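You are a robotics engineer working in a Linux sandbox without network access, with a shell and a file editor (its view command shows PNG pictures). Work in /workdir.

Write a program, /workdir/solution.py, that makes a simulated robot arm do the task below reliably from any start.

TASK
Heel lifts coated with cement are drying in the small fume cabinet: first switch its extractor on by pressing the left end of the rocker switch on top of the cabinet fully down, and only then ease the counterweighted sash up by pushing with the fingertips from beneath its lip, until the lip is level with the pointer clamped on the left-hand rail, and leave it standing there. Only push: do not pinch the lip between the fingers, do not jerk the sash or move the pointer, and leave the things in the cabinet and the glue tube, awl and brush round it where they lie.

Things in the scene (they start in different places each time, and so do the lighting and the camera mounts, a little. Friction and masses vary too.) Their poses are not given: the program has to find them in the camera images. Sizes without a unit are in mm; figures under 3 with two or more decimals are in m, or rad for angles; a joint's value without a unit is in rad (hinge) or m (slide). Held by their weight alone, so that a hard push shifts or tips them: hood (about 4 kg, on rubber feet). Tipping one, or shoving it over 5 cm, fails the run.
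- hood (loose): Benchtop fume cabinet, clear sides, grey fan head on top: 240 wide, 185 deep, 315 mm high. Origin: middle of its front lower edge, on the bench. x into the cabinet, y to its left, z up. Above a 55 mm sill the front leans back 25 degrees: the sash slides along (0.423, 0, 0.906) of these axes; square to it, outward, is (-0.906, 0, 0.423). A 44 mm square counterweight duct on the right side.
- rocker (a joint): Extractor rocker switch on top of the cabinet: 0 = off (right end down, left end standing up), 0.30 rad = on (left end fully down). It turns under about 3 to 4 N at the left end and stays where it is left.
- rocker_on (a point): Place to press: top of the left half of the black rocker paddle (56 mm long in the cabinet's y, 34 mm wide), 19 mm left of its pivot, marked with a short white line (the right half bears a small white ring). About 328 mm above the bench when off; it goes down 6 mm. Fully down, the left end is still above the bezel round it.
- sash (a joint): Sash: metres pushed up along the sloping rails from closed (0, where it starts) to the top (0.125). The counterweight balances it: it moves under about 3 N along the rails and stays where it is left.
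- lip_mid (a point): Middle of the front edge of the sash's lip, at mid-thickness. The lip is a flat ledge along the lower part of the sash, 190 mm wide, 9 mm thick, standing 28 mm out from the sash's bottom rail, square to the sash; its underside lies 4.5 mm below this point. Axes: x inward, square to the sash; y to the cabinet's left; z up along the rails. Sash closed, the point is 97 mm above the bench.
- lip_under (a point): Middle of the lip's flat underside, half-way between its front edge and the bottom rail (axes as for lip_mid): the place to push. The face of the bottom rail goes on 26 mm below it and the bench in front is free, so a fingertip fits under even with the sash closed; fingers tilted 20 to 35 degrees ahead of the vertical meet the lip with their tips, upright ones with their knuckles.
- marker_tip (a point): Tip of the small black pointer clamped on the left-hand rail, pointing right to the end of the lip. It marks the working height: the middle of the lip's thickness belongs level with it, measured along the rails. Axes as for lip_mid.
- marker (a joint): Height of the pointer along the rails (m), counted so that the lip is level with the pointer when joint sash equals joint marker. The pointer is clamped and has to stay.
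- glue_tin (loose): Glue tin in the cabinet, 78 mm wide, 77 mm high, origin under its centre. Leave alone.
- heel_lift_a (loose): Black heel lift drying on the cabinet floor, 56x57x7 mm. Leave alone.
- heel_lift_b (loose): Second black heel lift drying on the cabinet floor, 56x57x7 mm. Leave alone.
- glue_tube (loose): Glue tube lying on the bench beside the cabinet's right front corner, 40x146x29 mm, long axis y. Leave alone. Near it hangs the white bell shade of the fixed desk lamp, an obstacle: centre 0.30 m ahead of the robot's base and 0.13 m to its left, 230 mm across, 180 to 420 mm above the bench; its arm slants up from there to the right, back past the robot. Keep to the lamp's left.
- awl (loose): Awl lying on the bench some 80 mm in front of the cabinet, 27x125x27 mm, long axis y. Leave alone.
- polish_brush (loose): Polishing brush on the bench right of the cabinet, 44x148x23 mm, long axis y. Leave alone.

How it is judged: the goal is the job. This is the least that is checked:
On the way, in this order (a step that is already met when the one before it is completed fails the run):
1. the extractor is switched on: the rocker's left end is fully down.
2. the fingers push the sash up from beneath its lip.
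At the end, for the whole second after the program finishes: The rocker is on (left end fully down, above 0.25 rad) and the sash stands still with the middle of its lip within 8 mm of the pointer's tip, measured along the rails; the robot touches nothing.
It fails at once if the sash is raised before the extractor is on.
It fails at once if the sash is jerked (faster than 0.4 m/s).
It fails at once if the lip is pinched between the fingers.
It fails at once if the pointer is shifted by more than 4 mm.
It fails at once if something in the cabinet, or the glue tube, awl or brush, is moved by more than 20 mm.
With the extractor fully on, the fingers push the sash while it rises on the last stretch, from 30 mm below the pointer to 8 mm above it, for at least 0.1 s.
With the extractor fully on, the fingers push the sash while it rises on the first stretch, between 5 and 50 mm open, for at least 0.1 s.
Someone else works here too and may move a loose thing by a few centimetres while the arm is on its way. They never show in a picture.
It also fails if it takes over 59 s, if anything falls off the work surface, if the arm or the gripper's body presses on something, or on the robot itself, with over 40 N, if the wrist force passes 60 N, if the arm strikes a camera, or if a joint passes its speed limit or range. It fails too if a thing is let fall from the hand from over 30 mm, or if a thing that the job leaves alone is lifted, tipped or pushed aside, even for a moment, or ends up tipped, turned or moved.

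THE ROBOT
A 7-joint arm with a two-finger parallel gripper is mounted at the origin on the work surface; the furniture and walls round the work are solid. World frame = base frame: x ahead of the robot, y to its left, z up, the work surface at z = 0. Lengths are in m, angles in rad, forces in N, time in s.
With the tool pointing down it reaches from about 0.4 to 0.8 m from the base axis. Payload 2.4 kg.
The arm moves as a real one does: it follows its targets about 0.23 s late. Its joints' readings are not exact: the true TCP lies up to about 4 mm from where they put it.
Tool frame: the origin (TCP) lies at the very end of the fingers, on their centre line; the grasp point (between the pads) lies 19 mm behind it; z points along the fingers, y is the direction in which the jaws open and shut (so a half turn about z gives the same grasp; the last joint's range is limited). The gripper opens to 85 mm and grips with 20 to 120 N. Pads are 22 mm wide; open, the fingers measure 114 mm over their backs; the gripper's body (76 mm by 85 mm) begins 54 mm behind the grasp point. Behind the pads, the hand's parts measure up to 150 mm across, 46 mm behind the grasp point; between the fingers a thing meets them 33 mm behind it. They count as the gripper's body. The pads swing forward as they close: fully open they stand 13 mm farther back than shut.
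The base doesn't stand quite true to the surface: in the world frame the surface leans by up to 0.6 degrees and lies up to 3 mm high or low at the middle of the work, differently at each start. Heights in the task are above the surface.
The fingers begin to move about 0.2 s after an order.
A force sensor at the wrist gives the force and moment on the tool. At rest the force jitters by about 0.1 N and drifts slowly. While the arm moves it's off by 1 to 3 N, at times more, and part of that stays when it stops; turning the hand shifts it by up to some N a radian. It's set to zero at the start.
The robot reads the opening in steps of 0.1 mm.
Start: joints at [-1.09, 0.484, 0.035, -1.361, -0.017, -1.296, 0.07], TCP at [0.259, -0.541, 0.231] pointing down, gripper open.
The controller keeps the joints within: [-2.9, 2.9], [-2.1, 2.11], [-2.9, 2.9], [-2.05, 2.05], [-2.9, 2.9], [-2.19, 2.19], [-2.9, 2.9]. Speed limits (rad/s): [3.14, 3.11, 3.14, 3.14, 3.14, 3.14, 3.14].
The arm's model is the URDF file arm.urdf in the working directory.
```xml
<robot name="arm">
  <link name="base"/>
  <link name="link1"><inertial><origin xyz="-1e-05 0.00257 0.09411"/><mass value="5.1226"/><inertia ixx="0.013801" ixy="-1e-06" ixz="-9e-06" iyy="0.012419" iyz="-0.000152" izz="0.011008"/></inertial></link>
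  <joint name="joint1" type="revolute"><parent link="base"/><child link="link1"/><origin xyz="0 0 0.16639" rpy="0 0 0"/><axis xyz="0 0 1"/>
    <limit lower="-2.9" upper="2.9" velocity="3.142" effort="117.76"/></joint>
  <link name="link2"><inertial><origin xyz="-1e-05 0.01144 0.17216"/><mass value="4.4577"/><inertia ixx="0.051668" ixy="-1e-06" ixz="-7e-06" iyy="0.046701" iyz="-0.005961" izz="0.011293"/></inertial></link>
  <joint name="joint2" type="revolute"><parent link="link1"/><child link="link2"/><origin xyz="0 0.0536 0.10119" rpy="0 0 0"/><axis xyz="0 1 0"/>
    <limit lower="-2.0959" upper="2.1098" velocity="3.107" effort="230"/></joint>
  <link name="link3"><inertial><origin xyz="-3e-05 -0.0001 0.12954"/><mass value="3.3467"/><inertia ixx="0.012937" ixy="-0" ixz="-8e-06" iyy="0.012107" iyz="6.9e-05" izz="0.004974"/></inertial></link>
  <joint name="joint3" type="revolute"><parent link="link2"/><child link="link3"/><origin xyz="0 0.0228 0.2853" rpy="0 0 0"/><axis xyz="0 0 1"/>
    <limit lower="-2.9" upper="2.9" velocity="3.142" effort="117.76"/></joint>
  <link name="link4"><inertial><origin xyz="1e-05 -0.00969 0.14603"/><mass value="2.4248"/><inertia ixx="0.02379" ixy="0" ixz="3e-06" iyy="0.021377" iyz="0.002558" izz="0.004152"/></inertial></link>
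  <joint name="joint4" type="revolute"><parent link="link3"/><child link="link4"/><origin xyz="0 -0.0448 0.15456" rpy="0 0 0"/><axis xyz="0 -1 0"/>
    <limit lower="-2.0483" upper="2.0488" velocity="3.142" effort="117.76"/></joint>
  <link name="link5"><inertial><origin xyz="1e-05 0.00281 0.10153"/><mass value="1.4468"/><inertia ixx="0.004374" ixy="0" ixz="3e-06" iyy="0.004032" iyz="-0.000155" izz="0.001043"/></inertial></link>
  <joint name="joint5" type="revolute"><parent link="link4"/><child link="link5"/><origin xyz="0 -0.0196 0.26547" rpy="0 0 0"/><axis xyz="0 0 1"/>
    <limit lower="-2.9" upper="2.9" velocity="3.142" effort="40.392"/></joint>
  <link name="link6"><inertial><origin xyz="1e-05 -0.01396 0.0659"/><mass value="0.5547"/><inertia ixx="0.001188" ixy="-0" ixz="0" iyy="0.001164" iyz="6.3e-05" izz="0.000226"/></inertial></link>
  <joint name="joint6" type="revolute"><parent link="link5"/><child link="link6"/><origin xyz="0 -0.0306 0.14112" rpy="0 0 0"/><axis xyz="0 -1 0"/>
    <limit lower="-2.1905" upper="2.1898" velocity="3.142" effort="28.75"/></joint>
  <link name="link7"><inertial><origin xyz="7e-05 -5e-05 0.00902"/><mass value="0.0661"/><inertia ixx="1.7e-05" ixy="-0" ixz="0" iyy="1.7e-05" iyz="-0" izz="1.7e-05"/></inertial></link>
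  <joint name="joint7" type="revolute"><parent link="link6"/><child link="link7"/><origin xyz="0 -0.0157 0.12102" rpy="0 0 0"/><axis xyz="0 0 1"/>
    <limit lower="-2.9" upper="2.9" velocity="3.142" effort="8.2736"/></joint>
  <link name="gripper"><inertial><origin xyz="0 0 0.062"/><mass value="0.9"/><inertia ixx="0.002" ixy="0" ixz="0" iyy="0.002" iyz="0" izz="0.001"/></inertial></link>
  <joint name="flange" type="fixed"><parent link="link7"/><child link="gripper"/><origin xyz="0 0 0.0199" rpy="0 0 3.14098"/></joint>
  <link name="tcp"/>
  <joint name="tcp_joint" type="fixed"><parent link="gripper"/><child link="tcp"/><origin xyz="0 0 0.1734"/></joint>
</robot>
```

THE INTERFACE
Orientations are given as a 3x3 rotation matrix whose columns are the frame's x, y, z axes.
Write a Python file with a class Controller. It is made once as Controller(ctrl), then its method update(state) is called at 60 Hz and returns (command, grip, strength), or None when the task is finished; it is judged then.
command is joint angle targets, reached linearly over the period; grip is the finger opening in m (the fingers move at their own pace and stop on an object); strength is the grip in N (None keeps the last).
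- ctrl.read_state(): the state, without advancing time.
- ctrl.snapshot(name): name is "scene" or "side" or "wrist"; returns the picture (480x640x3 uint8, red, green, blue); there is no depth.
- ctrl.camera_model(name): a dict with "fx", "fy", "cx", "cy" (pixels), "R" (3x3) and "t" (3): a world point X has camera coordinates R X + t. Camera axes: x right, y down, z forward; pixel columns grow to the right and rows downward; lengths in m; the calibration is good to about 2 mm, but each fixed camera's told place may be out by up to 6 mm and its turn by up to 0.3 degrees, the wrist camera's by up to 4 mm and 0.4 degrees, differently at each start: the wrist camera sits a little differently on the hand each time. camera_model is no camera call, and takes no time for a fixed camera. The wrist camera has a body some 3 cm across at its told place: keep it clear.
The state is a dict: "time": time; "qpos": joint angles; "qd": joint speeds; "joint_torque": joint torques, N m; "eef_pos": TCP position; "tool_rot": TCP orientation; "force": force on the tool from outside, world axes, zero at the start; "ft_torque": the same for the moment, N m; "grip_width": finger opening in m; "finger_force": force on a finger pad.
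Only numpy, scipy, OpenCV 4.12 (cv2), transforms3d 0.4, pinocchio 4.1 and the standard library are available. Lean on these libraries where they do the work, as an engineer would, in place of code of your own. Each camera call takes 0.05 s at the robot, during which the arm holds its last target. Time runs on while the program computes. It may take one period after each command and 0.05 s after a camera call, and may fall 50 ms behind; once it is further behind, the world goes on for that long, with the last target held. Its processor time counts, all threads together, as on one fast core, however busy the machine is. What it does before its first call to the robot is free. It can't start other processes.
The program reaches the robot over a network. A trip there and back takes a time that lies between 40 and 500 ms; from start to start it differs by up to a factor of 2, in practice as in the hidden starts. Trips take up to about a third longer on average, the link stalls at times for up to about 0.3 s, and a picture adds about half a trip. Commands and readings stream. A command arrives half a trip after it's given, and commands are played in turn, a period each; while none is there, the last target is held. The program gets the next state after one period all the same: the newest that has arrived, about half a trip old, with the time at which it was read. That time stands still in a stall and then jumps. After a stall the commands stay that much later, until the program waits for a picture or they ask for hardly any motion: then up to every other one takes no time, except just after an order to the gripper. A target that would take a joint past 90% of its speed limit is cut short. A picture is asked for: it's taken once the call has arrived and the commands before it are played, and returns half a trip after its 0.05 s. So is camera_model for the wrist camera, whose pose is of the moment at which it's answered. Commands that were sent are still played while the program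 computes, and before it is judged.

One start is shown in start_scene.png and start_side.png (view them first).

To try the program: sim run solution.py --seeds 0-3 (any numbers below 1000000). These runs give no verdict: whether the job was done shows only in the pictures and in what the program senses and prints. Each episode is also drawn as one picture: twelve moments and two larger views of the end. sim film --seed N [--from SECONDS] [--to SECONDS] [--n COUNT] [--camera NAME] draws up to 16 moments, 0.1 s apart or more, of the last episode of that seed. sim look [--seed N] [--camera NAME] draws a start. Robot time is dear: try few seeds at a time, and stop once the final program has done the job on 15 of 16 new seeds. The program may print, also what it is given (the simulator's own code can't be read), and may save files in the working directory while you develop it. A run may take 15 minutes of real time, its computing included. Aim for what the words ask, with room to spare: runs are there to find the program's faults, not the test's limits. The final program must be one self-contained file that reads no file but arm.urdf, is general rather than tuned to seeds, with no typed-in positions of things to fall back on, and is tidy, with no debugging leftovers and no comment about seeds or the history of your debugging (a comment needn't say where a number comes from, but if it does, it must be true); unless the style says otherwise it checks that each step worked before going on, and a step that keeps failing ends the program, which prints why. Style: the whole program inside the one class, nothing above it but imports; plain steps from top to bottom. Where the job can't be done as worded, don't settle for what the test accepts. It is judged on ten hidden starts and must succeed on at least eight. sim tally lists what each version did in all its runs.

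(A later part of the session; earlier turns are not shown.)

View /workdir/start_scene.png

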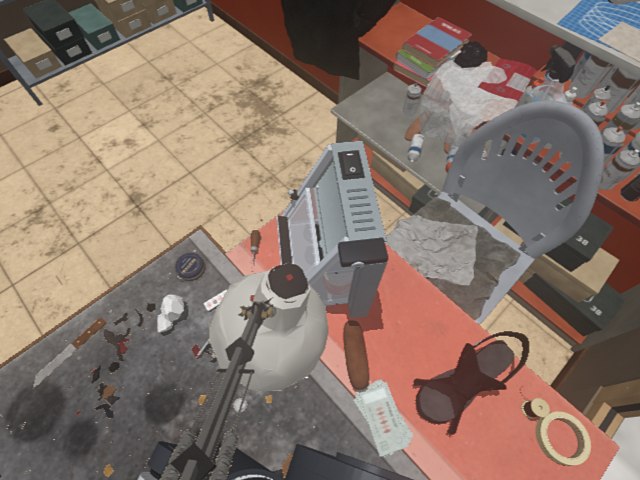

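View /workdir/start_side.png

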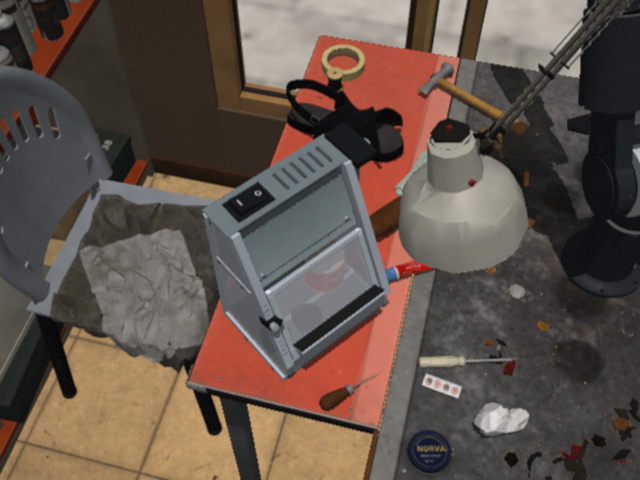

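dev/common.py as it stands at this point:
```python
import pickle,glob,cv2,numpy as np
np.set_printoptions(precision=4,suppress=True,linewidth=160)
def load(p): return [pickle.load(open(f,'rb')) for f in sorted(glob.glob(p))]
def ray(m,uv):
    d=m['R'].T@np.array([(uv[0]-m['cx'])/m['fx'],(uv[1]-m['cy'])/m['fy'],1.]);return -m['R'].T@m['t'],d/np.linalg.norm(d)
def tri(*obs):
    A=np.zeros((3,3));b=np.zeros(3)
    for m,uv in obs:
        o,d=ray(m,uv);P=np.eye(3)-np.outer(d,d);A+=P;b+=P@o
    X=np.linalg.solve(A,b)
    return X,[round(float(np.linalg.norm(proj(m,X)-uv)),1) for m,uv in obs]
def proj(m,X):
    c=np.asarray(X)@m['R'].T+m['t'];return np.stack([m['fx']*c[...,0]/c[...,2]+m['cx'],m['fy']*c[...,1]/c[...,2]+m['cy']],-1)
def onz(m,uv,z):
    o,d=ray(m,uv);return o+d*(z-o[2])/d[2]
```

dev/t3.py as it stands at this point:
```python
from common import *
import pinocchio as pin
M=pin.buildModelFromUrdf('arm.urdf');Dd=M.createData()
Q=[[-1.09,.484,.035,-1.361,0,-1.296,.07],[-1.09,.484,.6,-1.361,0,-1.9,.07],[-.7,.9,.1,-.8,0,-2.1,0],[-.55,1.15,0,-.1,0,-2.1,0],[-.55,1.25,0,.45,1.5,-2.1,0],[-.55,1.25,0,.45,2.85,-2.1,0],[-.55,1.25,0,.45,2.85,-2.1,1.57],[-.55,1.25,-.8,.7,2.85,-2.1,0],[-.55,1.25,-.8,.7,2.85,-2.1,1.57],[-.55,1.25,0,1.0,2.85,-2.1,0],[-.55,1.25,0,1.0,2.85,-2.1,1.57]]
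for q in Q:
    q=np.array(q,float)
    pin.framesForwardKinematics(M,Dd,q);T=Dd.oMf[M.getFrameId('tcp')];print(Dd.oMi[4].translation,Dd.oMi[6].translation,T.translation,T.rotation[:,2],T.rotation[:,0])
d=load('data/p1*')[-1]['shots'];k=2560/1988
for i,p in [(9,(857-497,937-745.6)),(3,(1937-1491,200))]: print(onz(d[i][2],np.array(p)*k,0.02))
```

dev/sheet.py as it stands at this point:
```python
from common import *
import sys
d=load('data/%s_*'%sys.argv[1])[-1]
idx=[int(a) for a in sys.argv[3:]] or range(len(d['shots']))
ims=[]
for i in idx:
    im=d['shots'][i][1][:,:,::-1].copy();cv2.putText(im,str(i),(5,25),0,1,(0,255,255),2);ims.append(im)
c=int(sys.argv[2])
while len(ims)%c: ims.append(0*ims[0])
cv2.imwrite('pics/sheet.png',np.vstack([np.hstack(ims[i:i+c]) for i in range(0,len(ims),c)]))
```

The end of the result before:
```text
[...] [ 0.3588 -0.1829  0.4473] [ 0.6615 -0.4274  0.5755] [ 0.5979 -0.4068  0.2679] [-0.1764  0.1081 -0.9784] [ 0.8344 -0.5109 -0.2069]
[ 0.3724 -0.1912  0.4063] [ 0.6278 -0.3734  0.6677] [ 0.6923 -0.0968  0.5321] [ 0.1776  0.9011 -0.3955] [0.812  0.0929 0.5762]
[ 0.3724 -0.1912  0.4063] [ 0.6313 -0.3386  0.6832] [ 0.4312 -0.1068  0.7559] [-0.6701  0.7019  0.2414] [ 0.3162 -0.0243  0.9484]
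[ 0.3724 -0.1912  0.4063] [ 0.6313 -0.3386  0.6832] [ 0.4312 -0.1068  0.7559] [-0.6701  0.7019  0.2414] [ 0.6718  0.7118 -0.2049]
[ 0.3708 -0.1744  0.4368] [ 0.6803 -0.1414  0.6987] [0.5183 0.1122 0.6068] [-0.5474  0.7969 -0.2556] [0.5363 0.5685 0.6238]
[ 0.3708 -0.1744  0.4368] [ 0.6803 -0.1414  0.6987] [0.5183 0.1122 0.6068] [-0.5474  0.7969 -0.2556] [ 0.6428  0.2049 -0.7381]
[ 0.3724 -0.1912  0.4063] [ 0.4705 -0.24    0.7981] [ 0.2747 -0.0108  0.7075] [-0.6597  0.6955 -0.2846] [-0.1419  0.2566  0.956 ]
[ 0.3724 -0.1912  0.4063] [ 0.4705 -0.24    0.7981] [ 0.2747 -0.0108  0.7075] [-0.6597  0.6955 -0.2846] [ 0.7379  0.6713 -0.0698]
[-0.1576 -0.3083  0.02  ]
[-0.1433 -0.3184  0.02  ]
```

```bash
cd /workdir; cat dev/base.py > dev/probe2.py; cat >> dev/probe2.py <<'E'
class Controller(Base):
    tag='p2'
    def run(s):
        for q in [[-1.09,.484,.3,-1.361,0,-1.9,.07],[-1.0,.7,.4,-1.1,0,-2.0,.07],[-.7,.95,.1,-.7,0,-2.1,0],[-.55,1.15,0,-.1,0,-2.1,0],[-.5,1.25,0,.45,0,-1.,0]]:
            yield from s.move(q,1.)
        yield from s.shot('scene','side')
        for q in [[-.5,1.25,0,.45,0,2.1,0],[-.5,1.25,0,.45,0,2.1,1.57],[-.5,1.25,0,.45,0.3,2.1,1.57],[-.5,1.25,0,.9,0.2,1.9,1.57],[-.5,1.25,0,.9,0.2,1.9,0],[-.5,1.25,0,.9,0.2,2.15,0],[-.5,1.25,-.9,.9,0.9,2.1,0],[-.5,1.25,-.9,.9,0.9,2.1,1.57],[-.5,1.25,-1.2,1.1,1.2,2.1,1.57],[-.5,1.25,-1.2,1.1,1.2,2.1,0]]:
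            yield from s.move(q,1.2)
            yield from s.shot('wrist')
        yield from s.shot('scene','side')
E
cat > dev/t3.py <<'E'
from common import *
import pinocchio as pin
M=pin.buildModelFromUrdf('arm.urdf');Dd=M.createData()
Q=[[-1.09,.484,.3,-1.361,0,-1.9,.07],[-1.0,.7,.4,-1.1,0,-2.0,.07],[-.7,.95,.1,-.7,0,-2.1,0],[-.55,1.15,0,-.1,0,-2.1,0],[-.5,1.25,0,.45,0,-1.,0],[-.5,1.25,0,.45,0,0,0]]+[[-.5,1.25,0,.45,0,2.1,0],[-.5,1.25,0,.45,0,2.1,1.57],[-.5,1.25,0,.45,0.3,2.1,1.57],[-.5,1.25,0,.9,0.2,1.9,1.57],[-.5,1.25,0,.9,0.2,1.9,0],[-.5,1.25,0,.9,0.2,2.15,0],[-.5,1.25,-.9,.9,0.9,2.1,0],[-.5,1.25,-.9,.9,0.9,2.1,1.57],[-.5,1.25,-1.2,1.1,1.2,2.1,1.57],[-.5,1.25,-1.2,1.1,1.2,2.1,0]]
for q in Q:
    q=np.array(q,float)
    pin.framesForwardKinematics(M,Dd,q);T=Dd.oMf[M.getFrameId('tcp')];print(Dd.oMi[4].translation,Dd.oMi[6].translation,T.translation,T.rotation[:,2],T.rotation[:,0])
E
python dev/t3.py
```

```text
[ 0.1299 -0.1763  0.6508] [ 0.3714 -0.4889  0.542 ] [ 0.2684 -0.3477  0.2803] [-0.2915  0.4827 -0.8259] [ 0.571  -0.6049 -0.555 ]
[ 0.1899 -0.2307  0.5928] [ 0.4799 -0.5068  0.5062] [ 0.3702 -0.3533  0.2543] [-0.3183  0.5257 -0.7889] [ 0.6779 -0.4555 -0.5771]
[ 0.2961 -0.2078  0.5198] [ 0.5925 -0.4885  0.4846] [ 0.4522 -0.3771  0.2259] [-0.4164  0.3944 -0.8192] [ 0.6865 -0.4544 -0.5677]
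[ 0.3588 -0.1829  0.4473] [ 0.6615 -0.4274  0.5755] [ 0.5979 -0.4068  0.2679] [-0.1764  0.1081 -0.9784] [ 0.8344 -0.5109 -0.2069]
[ 0.3815 -0.1724  0.4063] [ 0.6134 -0.3563  0.6896] [ 0.8745 -0.5168  0.6181] [ 0.8546 -0.4669 -0.2272] [ 0.1997 -0.1084  0.9738]
[ 0.3815 -0.1724  0.4063] [ 0.6134 -0.3563  0.6896] [ 0.8037 -0.4782  0.9085] [ 0.6295 -0.3439  0.6967] [-0.6111  0.3346  0.7174]
[ 0.3815 -0.1724  0.4063] [ 0.6134 -0.3563  0.6896] [ 0.3401 -0.2249  0.7736] [-0.8456  0.462   0.2675] [-0.2345  0.1288 -0.9636]
[ 0.3815 -0.1724  0.4063] [ 0.6134 -0.3563  0.6896] [ 0.3401 -0.2249  0.7736] [-0.8456  0.462   0.2675] [-0.4798 -0.8774 -0.0014]
[ 0.3815 -0.1724  0.4063] [ 0.6196 -0.3581  0.6831] [ 0.3184 -0.302   0.7551] [-0.9443  0.2252  0.2398] [-0.2776 -0.9367 -0.2133]
[ 0.3815 -0.1724  0.4063] [ 0.4851 -0.2855  0.7861] [ 0.181  -0.2043  0.7896] [-0.952   0.3058  0.0143] [-0.3061 -0.9495 -0.0695]
[ 0.3815 -0.1724  0.4063] [ 0.4851 -0.2855  0.7861] [ 0.181  -0.2043  0.7896] [-0.952   0.3058  0.0143] [ 0.0074  0.0698 -0.9975]
[ 0.3815 -0.1724  0.4063] [ 0.4851 -0.2855  0.7861] [ 0.1909 -0.2019  0.7119] [-0.9206  0.3135 -0.2329] [ 0.2427 -0.008  -0.9701]
[ 0.3799 -0.1522  0.4396] [ 0.6479 -0.055   0.733 ] [ 0.3438 -0.0705  0.8125] [-0.9721 -0.0032  0.2346] [-0.216  -0.379  -0.8998]
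[ 0.3799 -0.1522  0.4396] [ 0.6479 -0.055   0.733 ] [ 0.3438 -0.0705  0.8125] [-0.9721 -0.0032  0.2346] [ 0.0916 -0.9257  0.3671]
[ 0.3836 -0.141   0.4459] [0.6662 0.063  0.6594] [ 0.3967 -0.0064  0.8063] [-0.8769 -0.1803  0.4456] [ 0.3884 -0.8118  0.4359]
[ 0.3836 -0.141   0.4459] [0.6662 0.063  0.6594] [ 0.3967 -0.0064  0.8063] [-0.8769 -0.1803  0.4456] [-0.2828 -0.556  -0.7816]
```

```bash
cd /workdir; sed -i 's/0,.9,0.2,1.9/0,.65,0.2,2.0/g; s/0,.9,0.2,2.15/0,.7,0.1,2.17/' dev/probe2.py; sim run dev/probe2.py --seeds 0; python dev/sheet.py p2 4
```

View /workdir/pics/sheet.png

```text
seed 0: ran (31.34 s)
  peaks (forces smoothed over 0.04 s; joint_speed as a share of its limit): {'wrist_N': 1.52, 'joint_speed': 0.38}
seed 0 drawn, picture: /workdir/pics/film_10_0.png
1 run
```

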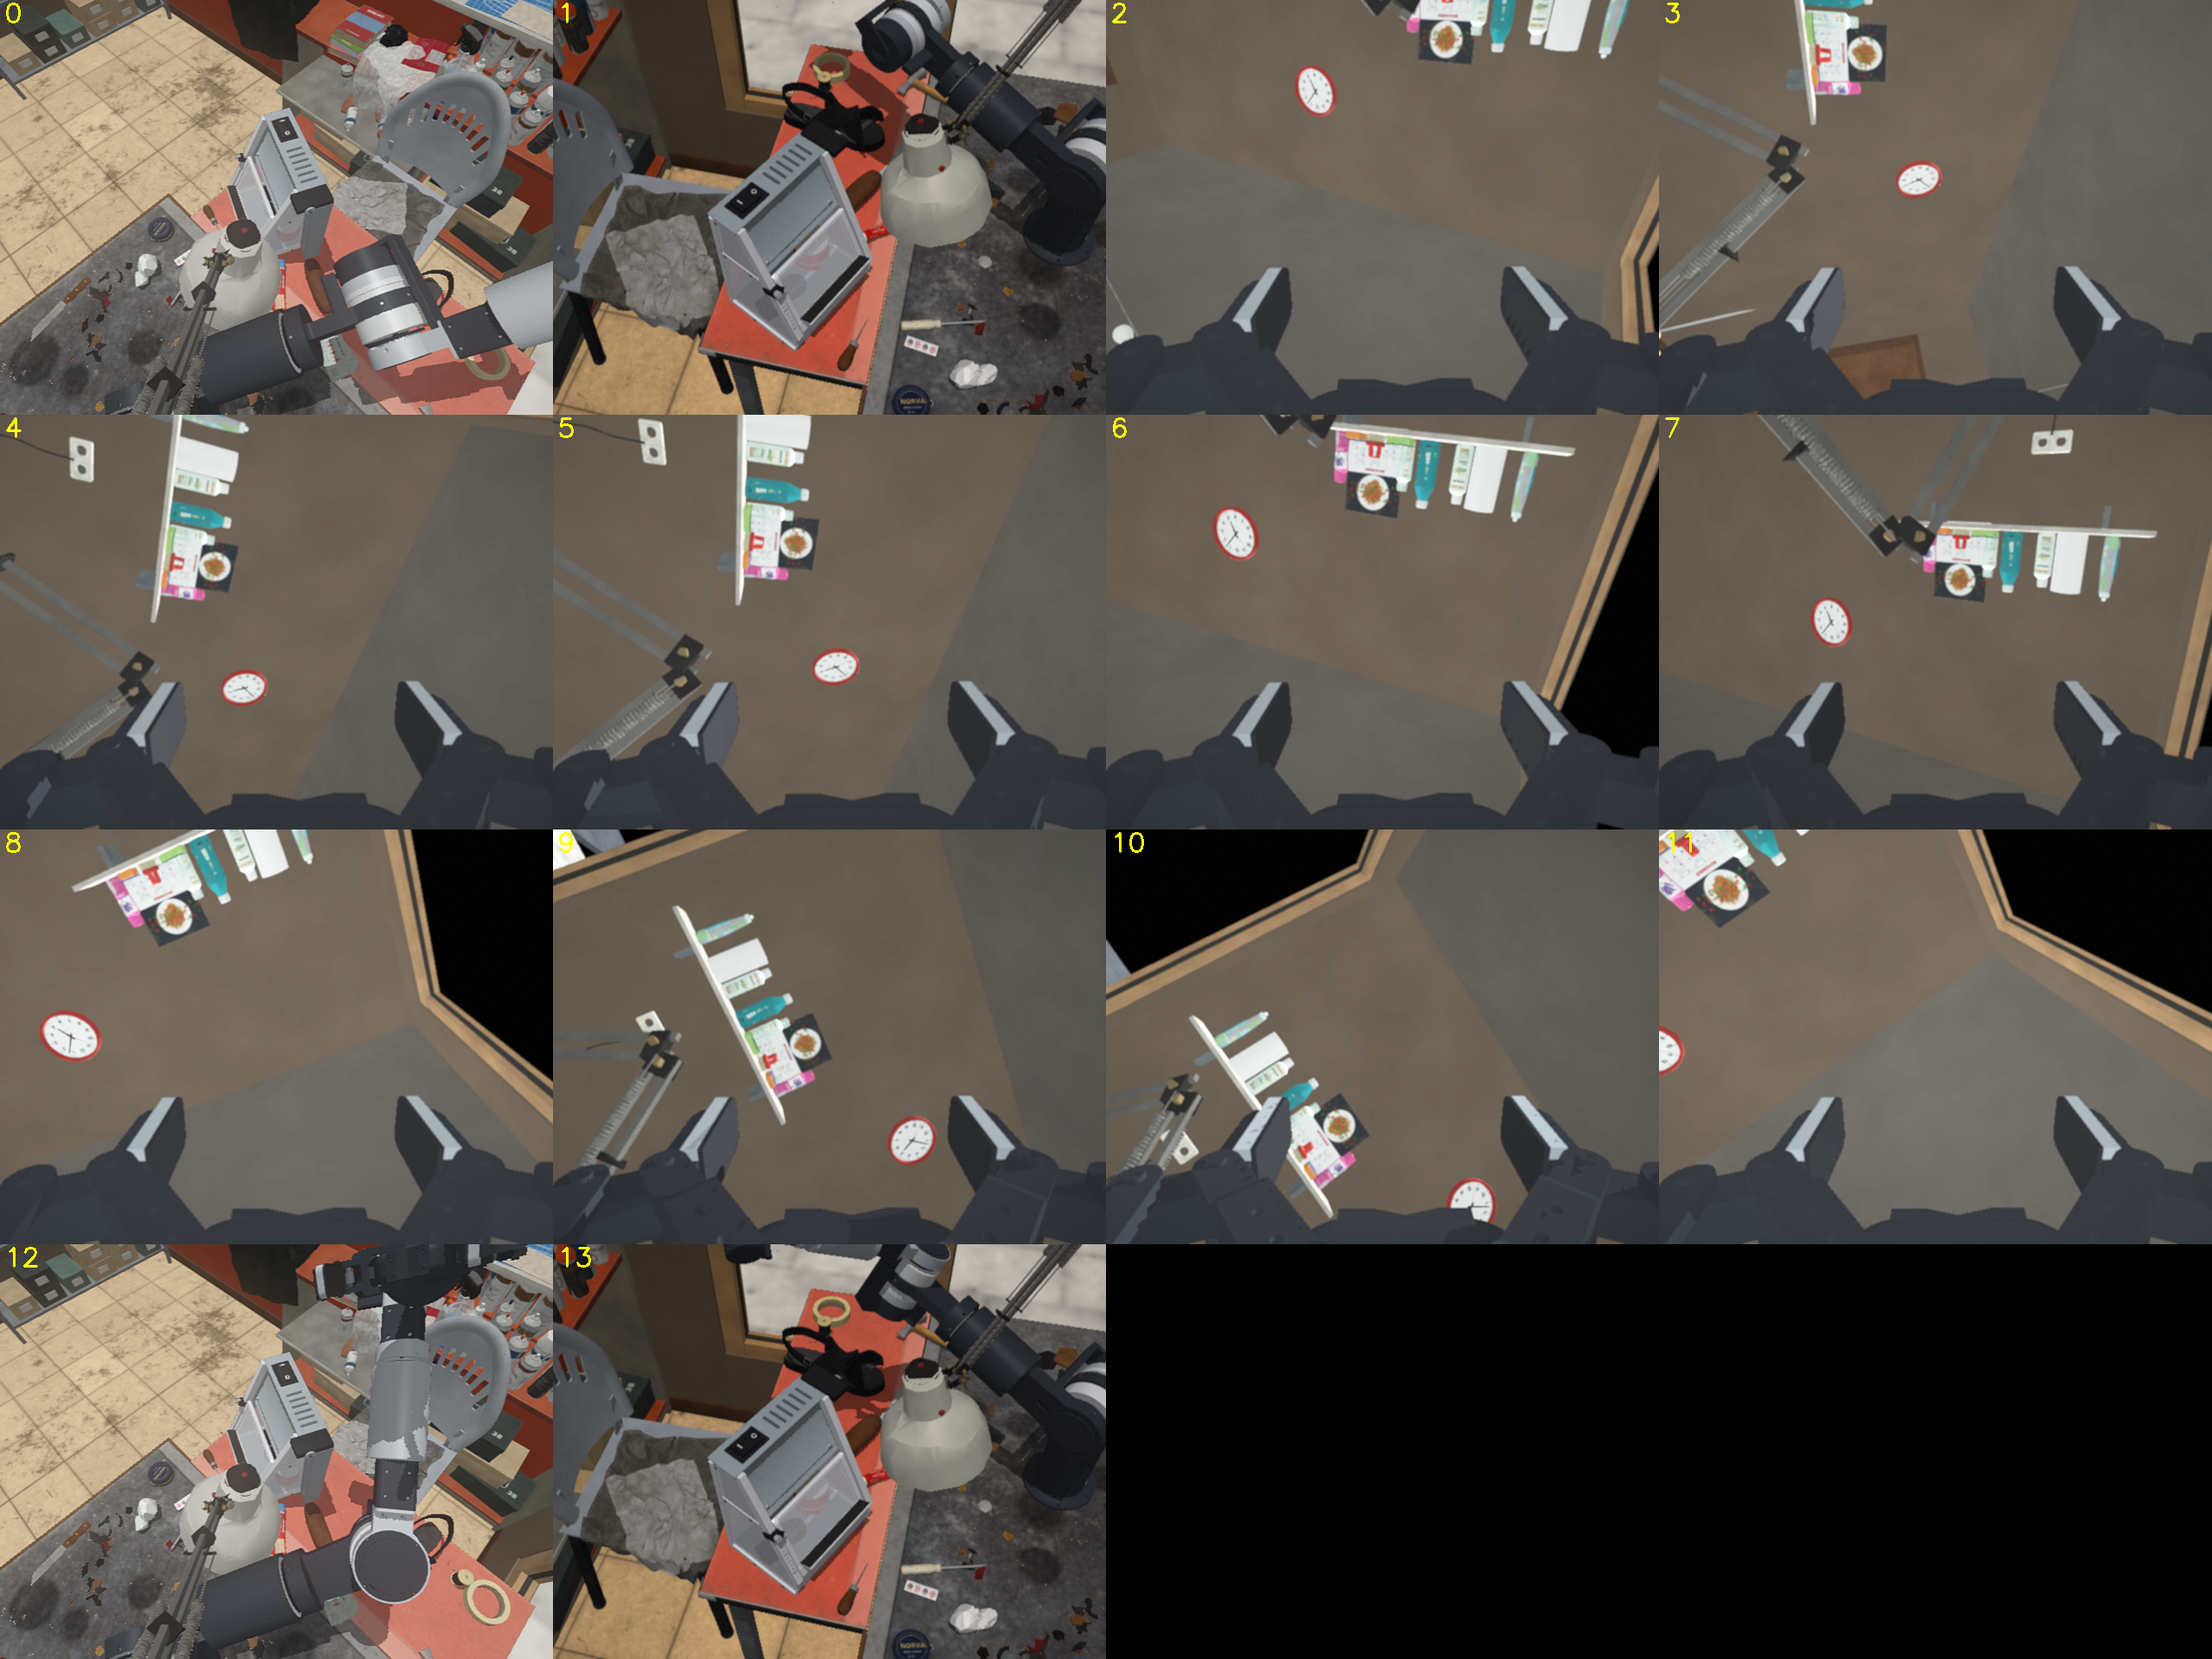

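```bash
cd /workdir; cat > dev/t4.py <<'E'
from common import *
d=load('data/p2*')[-1]['shots'];k=2560/2212
def o(i,x,y): return d[i][2],np.array([x*k-640*(i%4),y*k-480*(i//4)])
print('apexA',*tri(o(3,1786,177),o(7,1887,538),o(9,657,1071),o(5,681,686),o(10,1177,1099)))
print('apexB',*tri(o(3,1783,152),o(7,1918,538),o(9,659,1044),o(5,686,653),o(10,1184,1083)))
print('bracket',*tri(o(3,1727,253),o(7,1795,451),o(9,612,1160)))
print('clock',*tri(o(3,1919,180),o(7,1832,622),o(9,912,1140),o(8,70,1036)))
print('shelfL',*tri(o(3,1813,123),o(9,782,1122),o(8,74,888),o(5,739,603)))
print('shelfR',*tri(o(7,2155,534),o(9,678,907),o(10,1193,1018)))
print('socket',*tri(o(7,2052,441),o(9,650,1022),o(5,652,441),o(10,1183,1150)))
p=load('data/p1*')[-1]['shots']
cv2.imwrite('pics/a.png',np.vstack([np.hstack([cv2.resize(x[1][:,:,::-1],None,fx=1.5,fy=1.5) for x in r]) for r in ((p[9],p[16]),(p[7],p[4]),(d[4],d[7]))]))
E
python dev/t4.py
```

View /workdir/pics/a.png

```text
apexA [ 0.1096 -0.0818  0.6742] [3.9, 8.4, 9.3, 3.7, 2.5]
apexB [ 0.0795 -0.0984  0.6761] [4.6, 5.5, 2.6, 2.7, 6.1]
bracket [ 0.155  -0.0252  0.6112] [2.8, 4.1, 0.8]
clock [-1.1247  1.0209  1.1766] [0.5, 0.8, 1.1, 1.7]
shelfL [-0.9827  0.5339  0.634 ] [0.8, 1.4, 1.9, 0.7]
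shelfR [-1.0021 -0.4303  0.6378] [0.6, 0.9, 0.6]
socket [-1.1622 -0.0458  0.2985] [1.5, 9.2, 0.9, 7.9]
```

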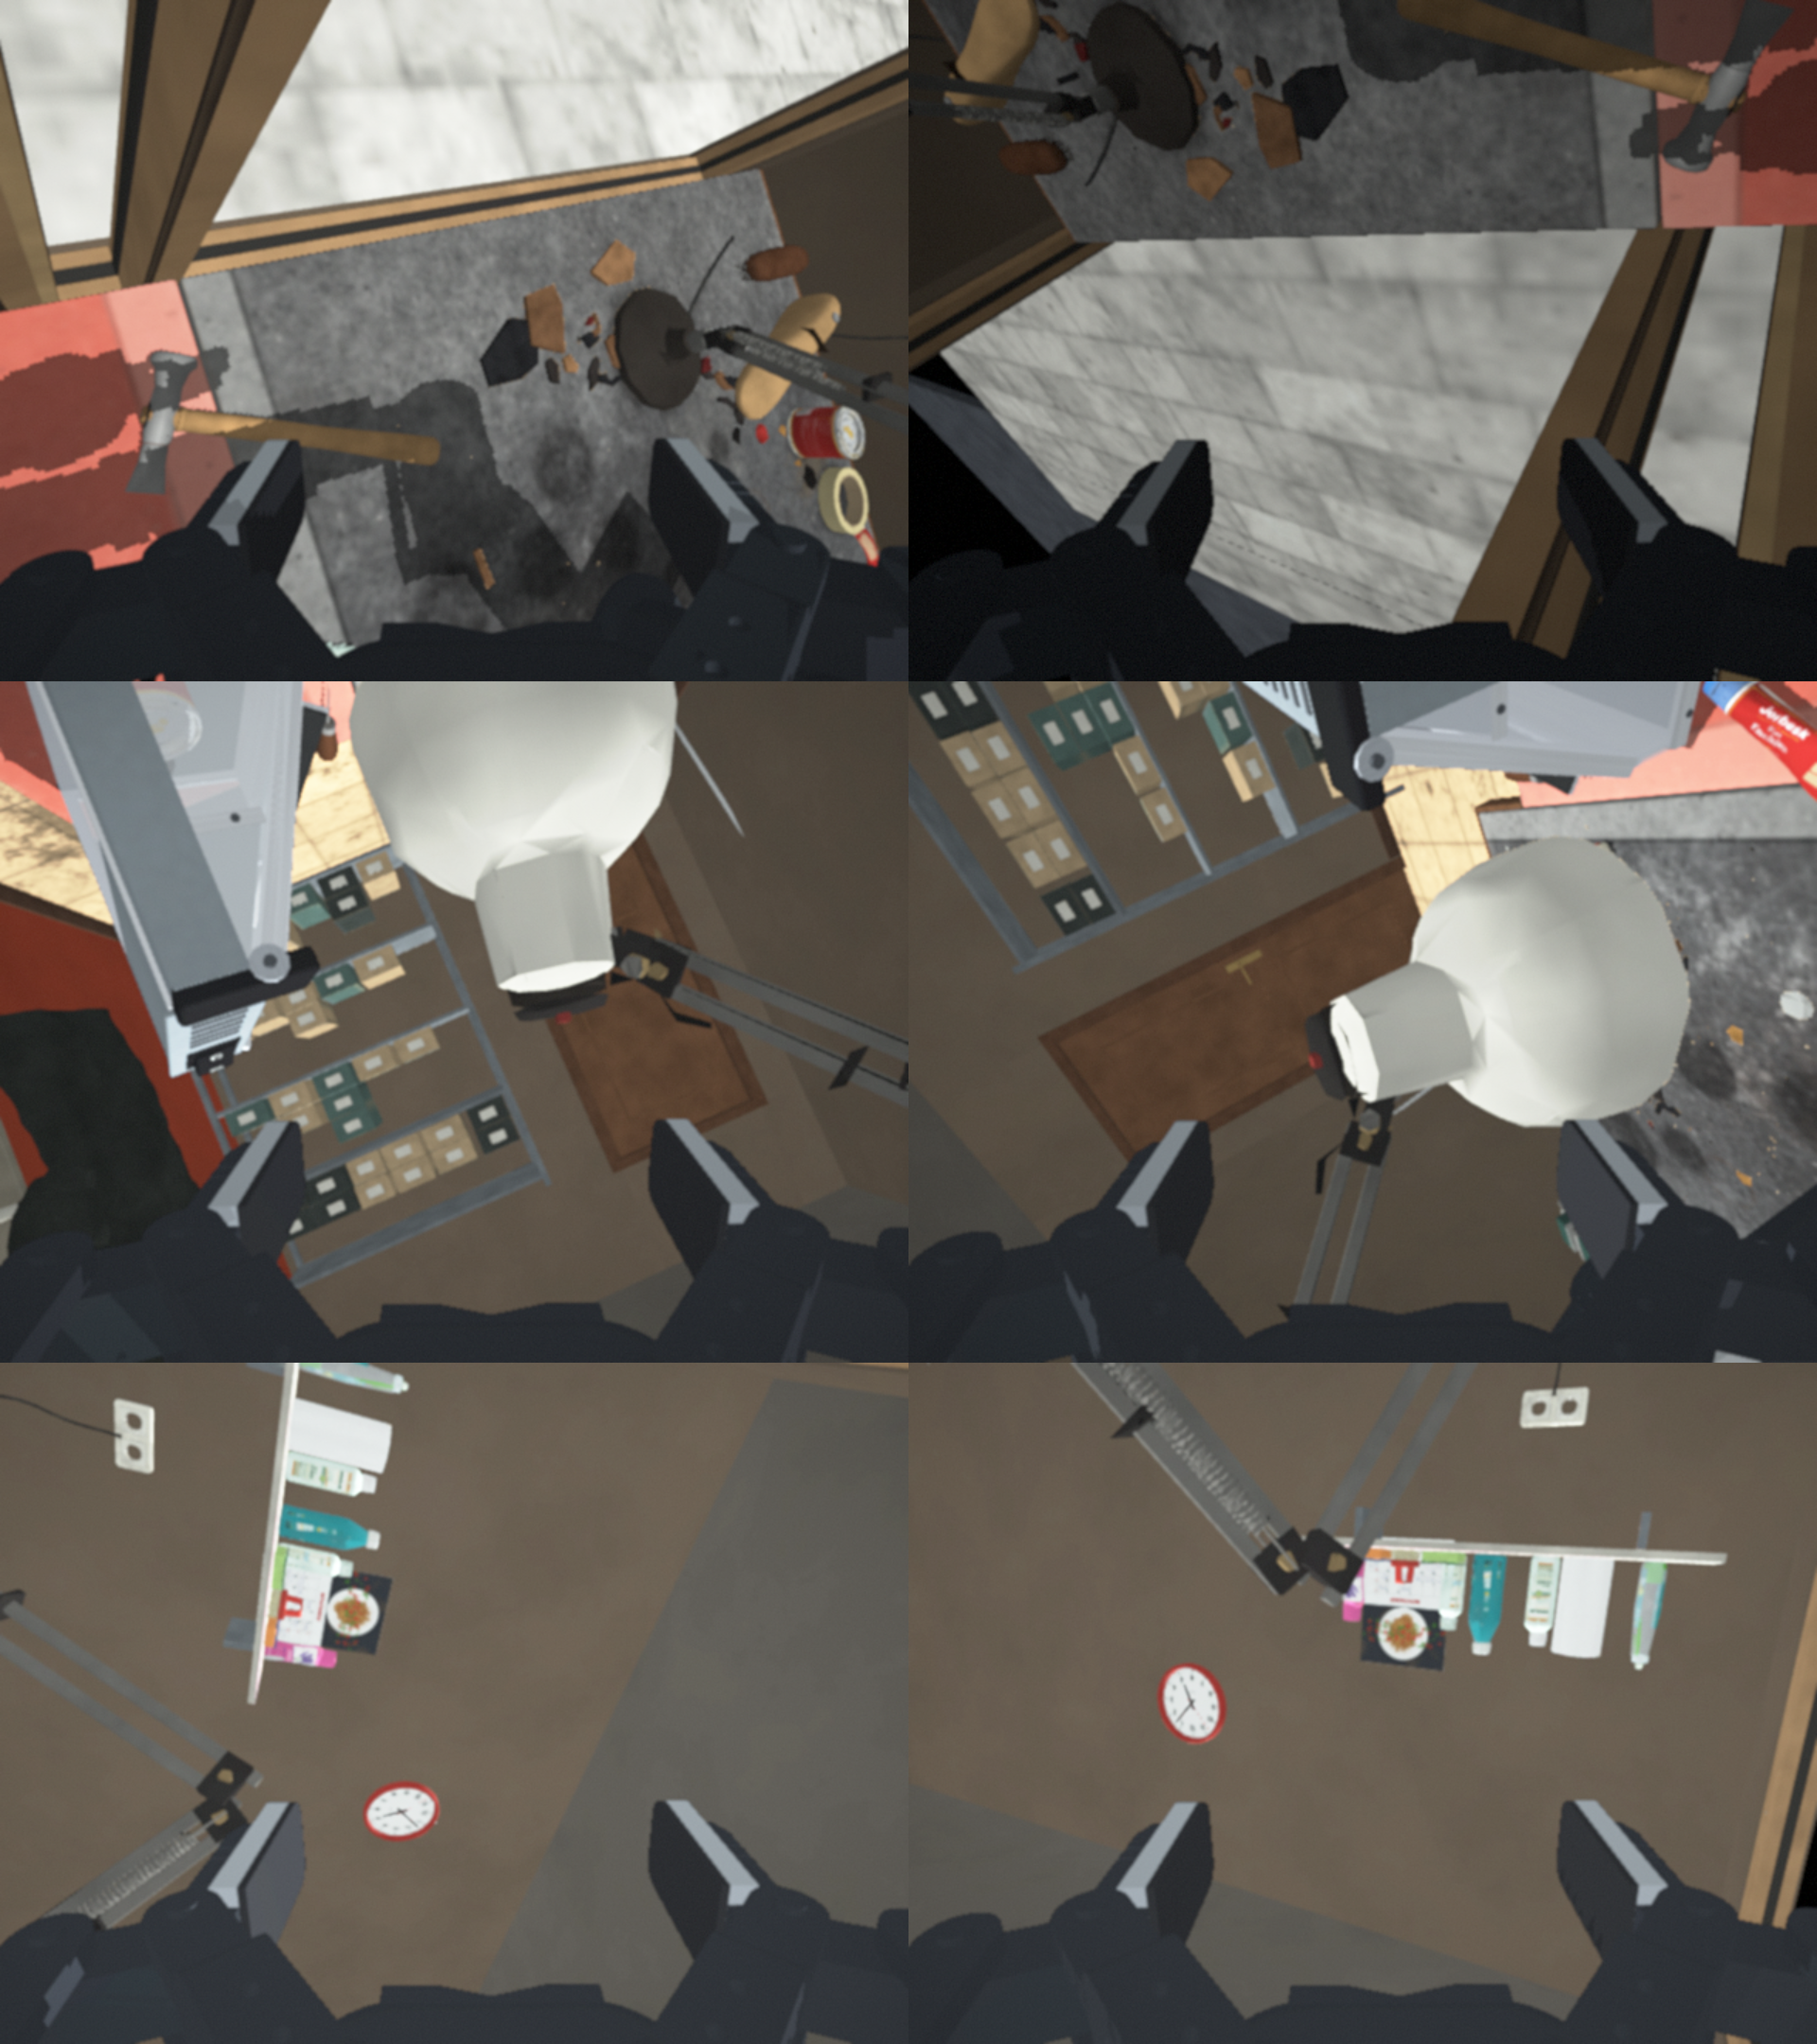

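```bash
cd /workdir; cat > dev/t5.py <<'E'
from common import *
import pinocchio as pin
M=pin.buildModelFromUrdf('arm.urdf');Dd=M.createData()
d=load('data/p2*')[-1]['shots'];p=load('data/p1*')[-1]['shots']
out=[]
for n,im,m,st in (d[0],d[1],d[12],d[13],p[2],p[3]):
    pin.framesForwardKinematics(M,Dd,st['qpos']);k=1.6
    im=cv2.resize((255*(im[:,:,::-1]/255.)**.6).astype(np.uint8),None,fx=k,fy=k,interpolation=cv2.INTER_CUBIC)
    for i in range(1,8):
        T=Dd.oMi[i]
        for a,c in ((1,(0,255,0)),(2,(255,100,0))):
            P=np.array([T.translation+T.rotation[:,a]*t for t in np.arange(-.1,.101,.02)])
            if ((P@m['R'].T+m['t'])[:,2]<.05).any():continue
            if (a==1)!=(i%2==0):continue
            for j,u in enumerate((proj(m,P)+.5)*k): cv2.circle(im,tuple(int(x) for x in u),4 if j==5 else 2,(0,0,255) if j==5 else c,-1)
    out.append(im)
cv2.imwrite('pics/a.png',np.vstack([np.hstack(out[i:i+2]) for i in (0,2,4)]))
E
python dev/t5.py
```

View /workdir/pics/a.png

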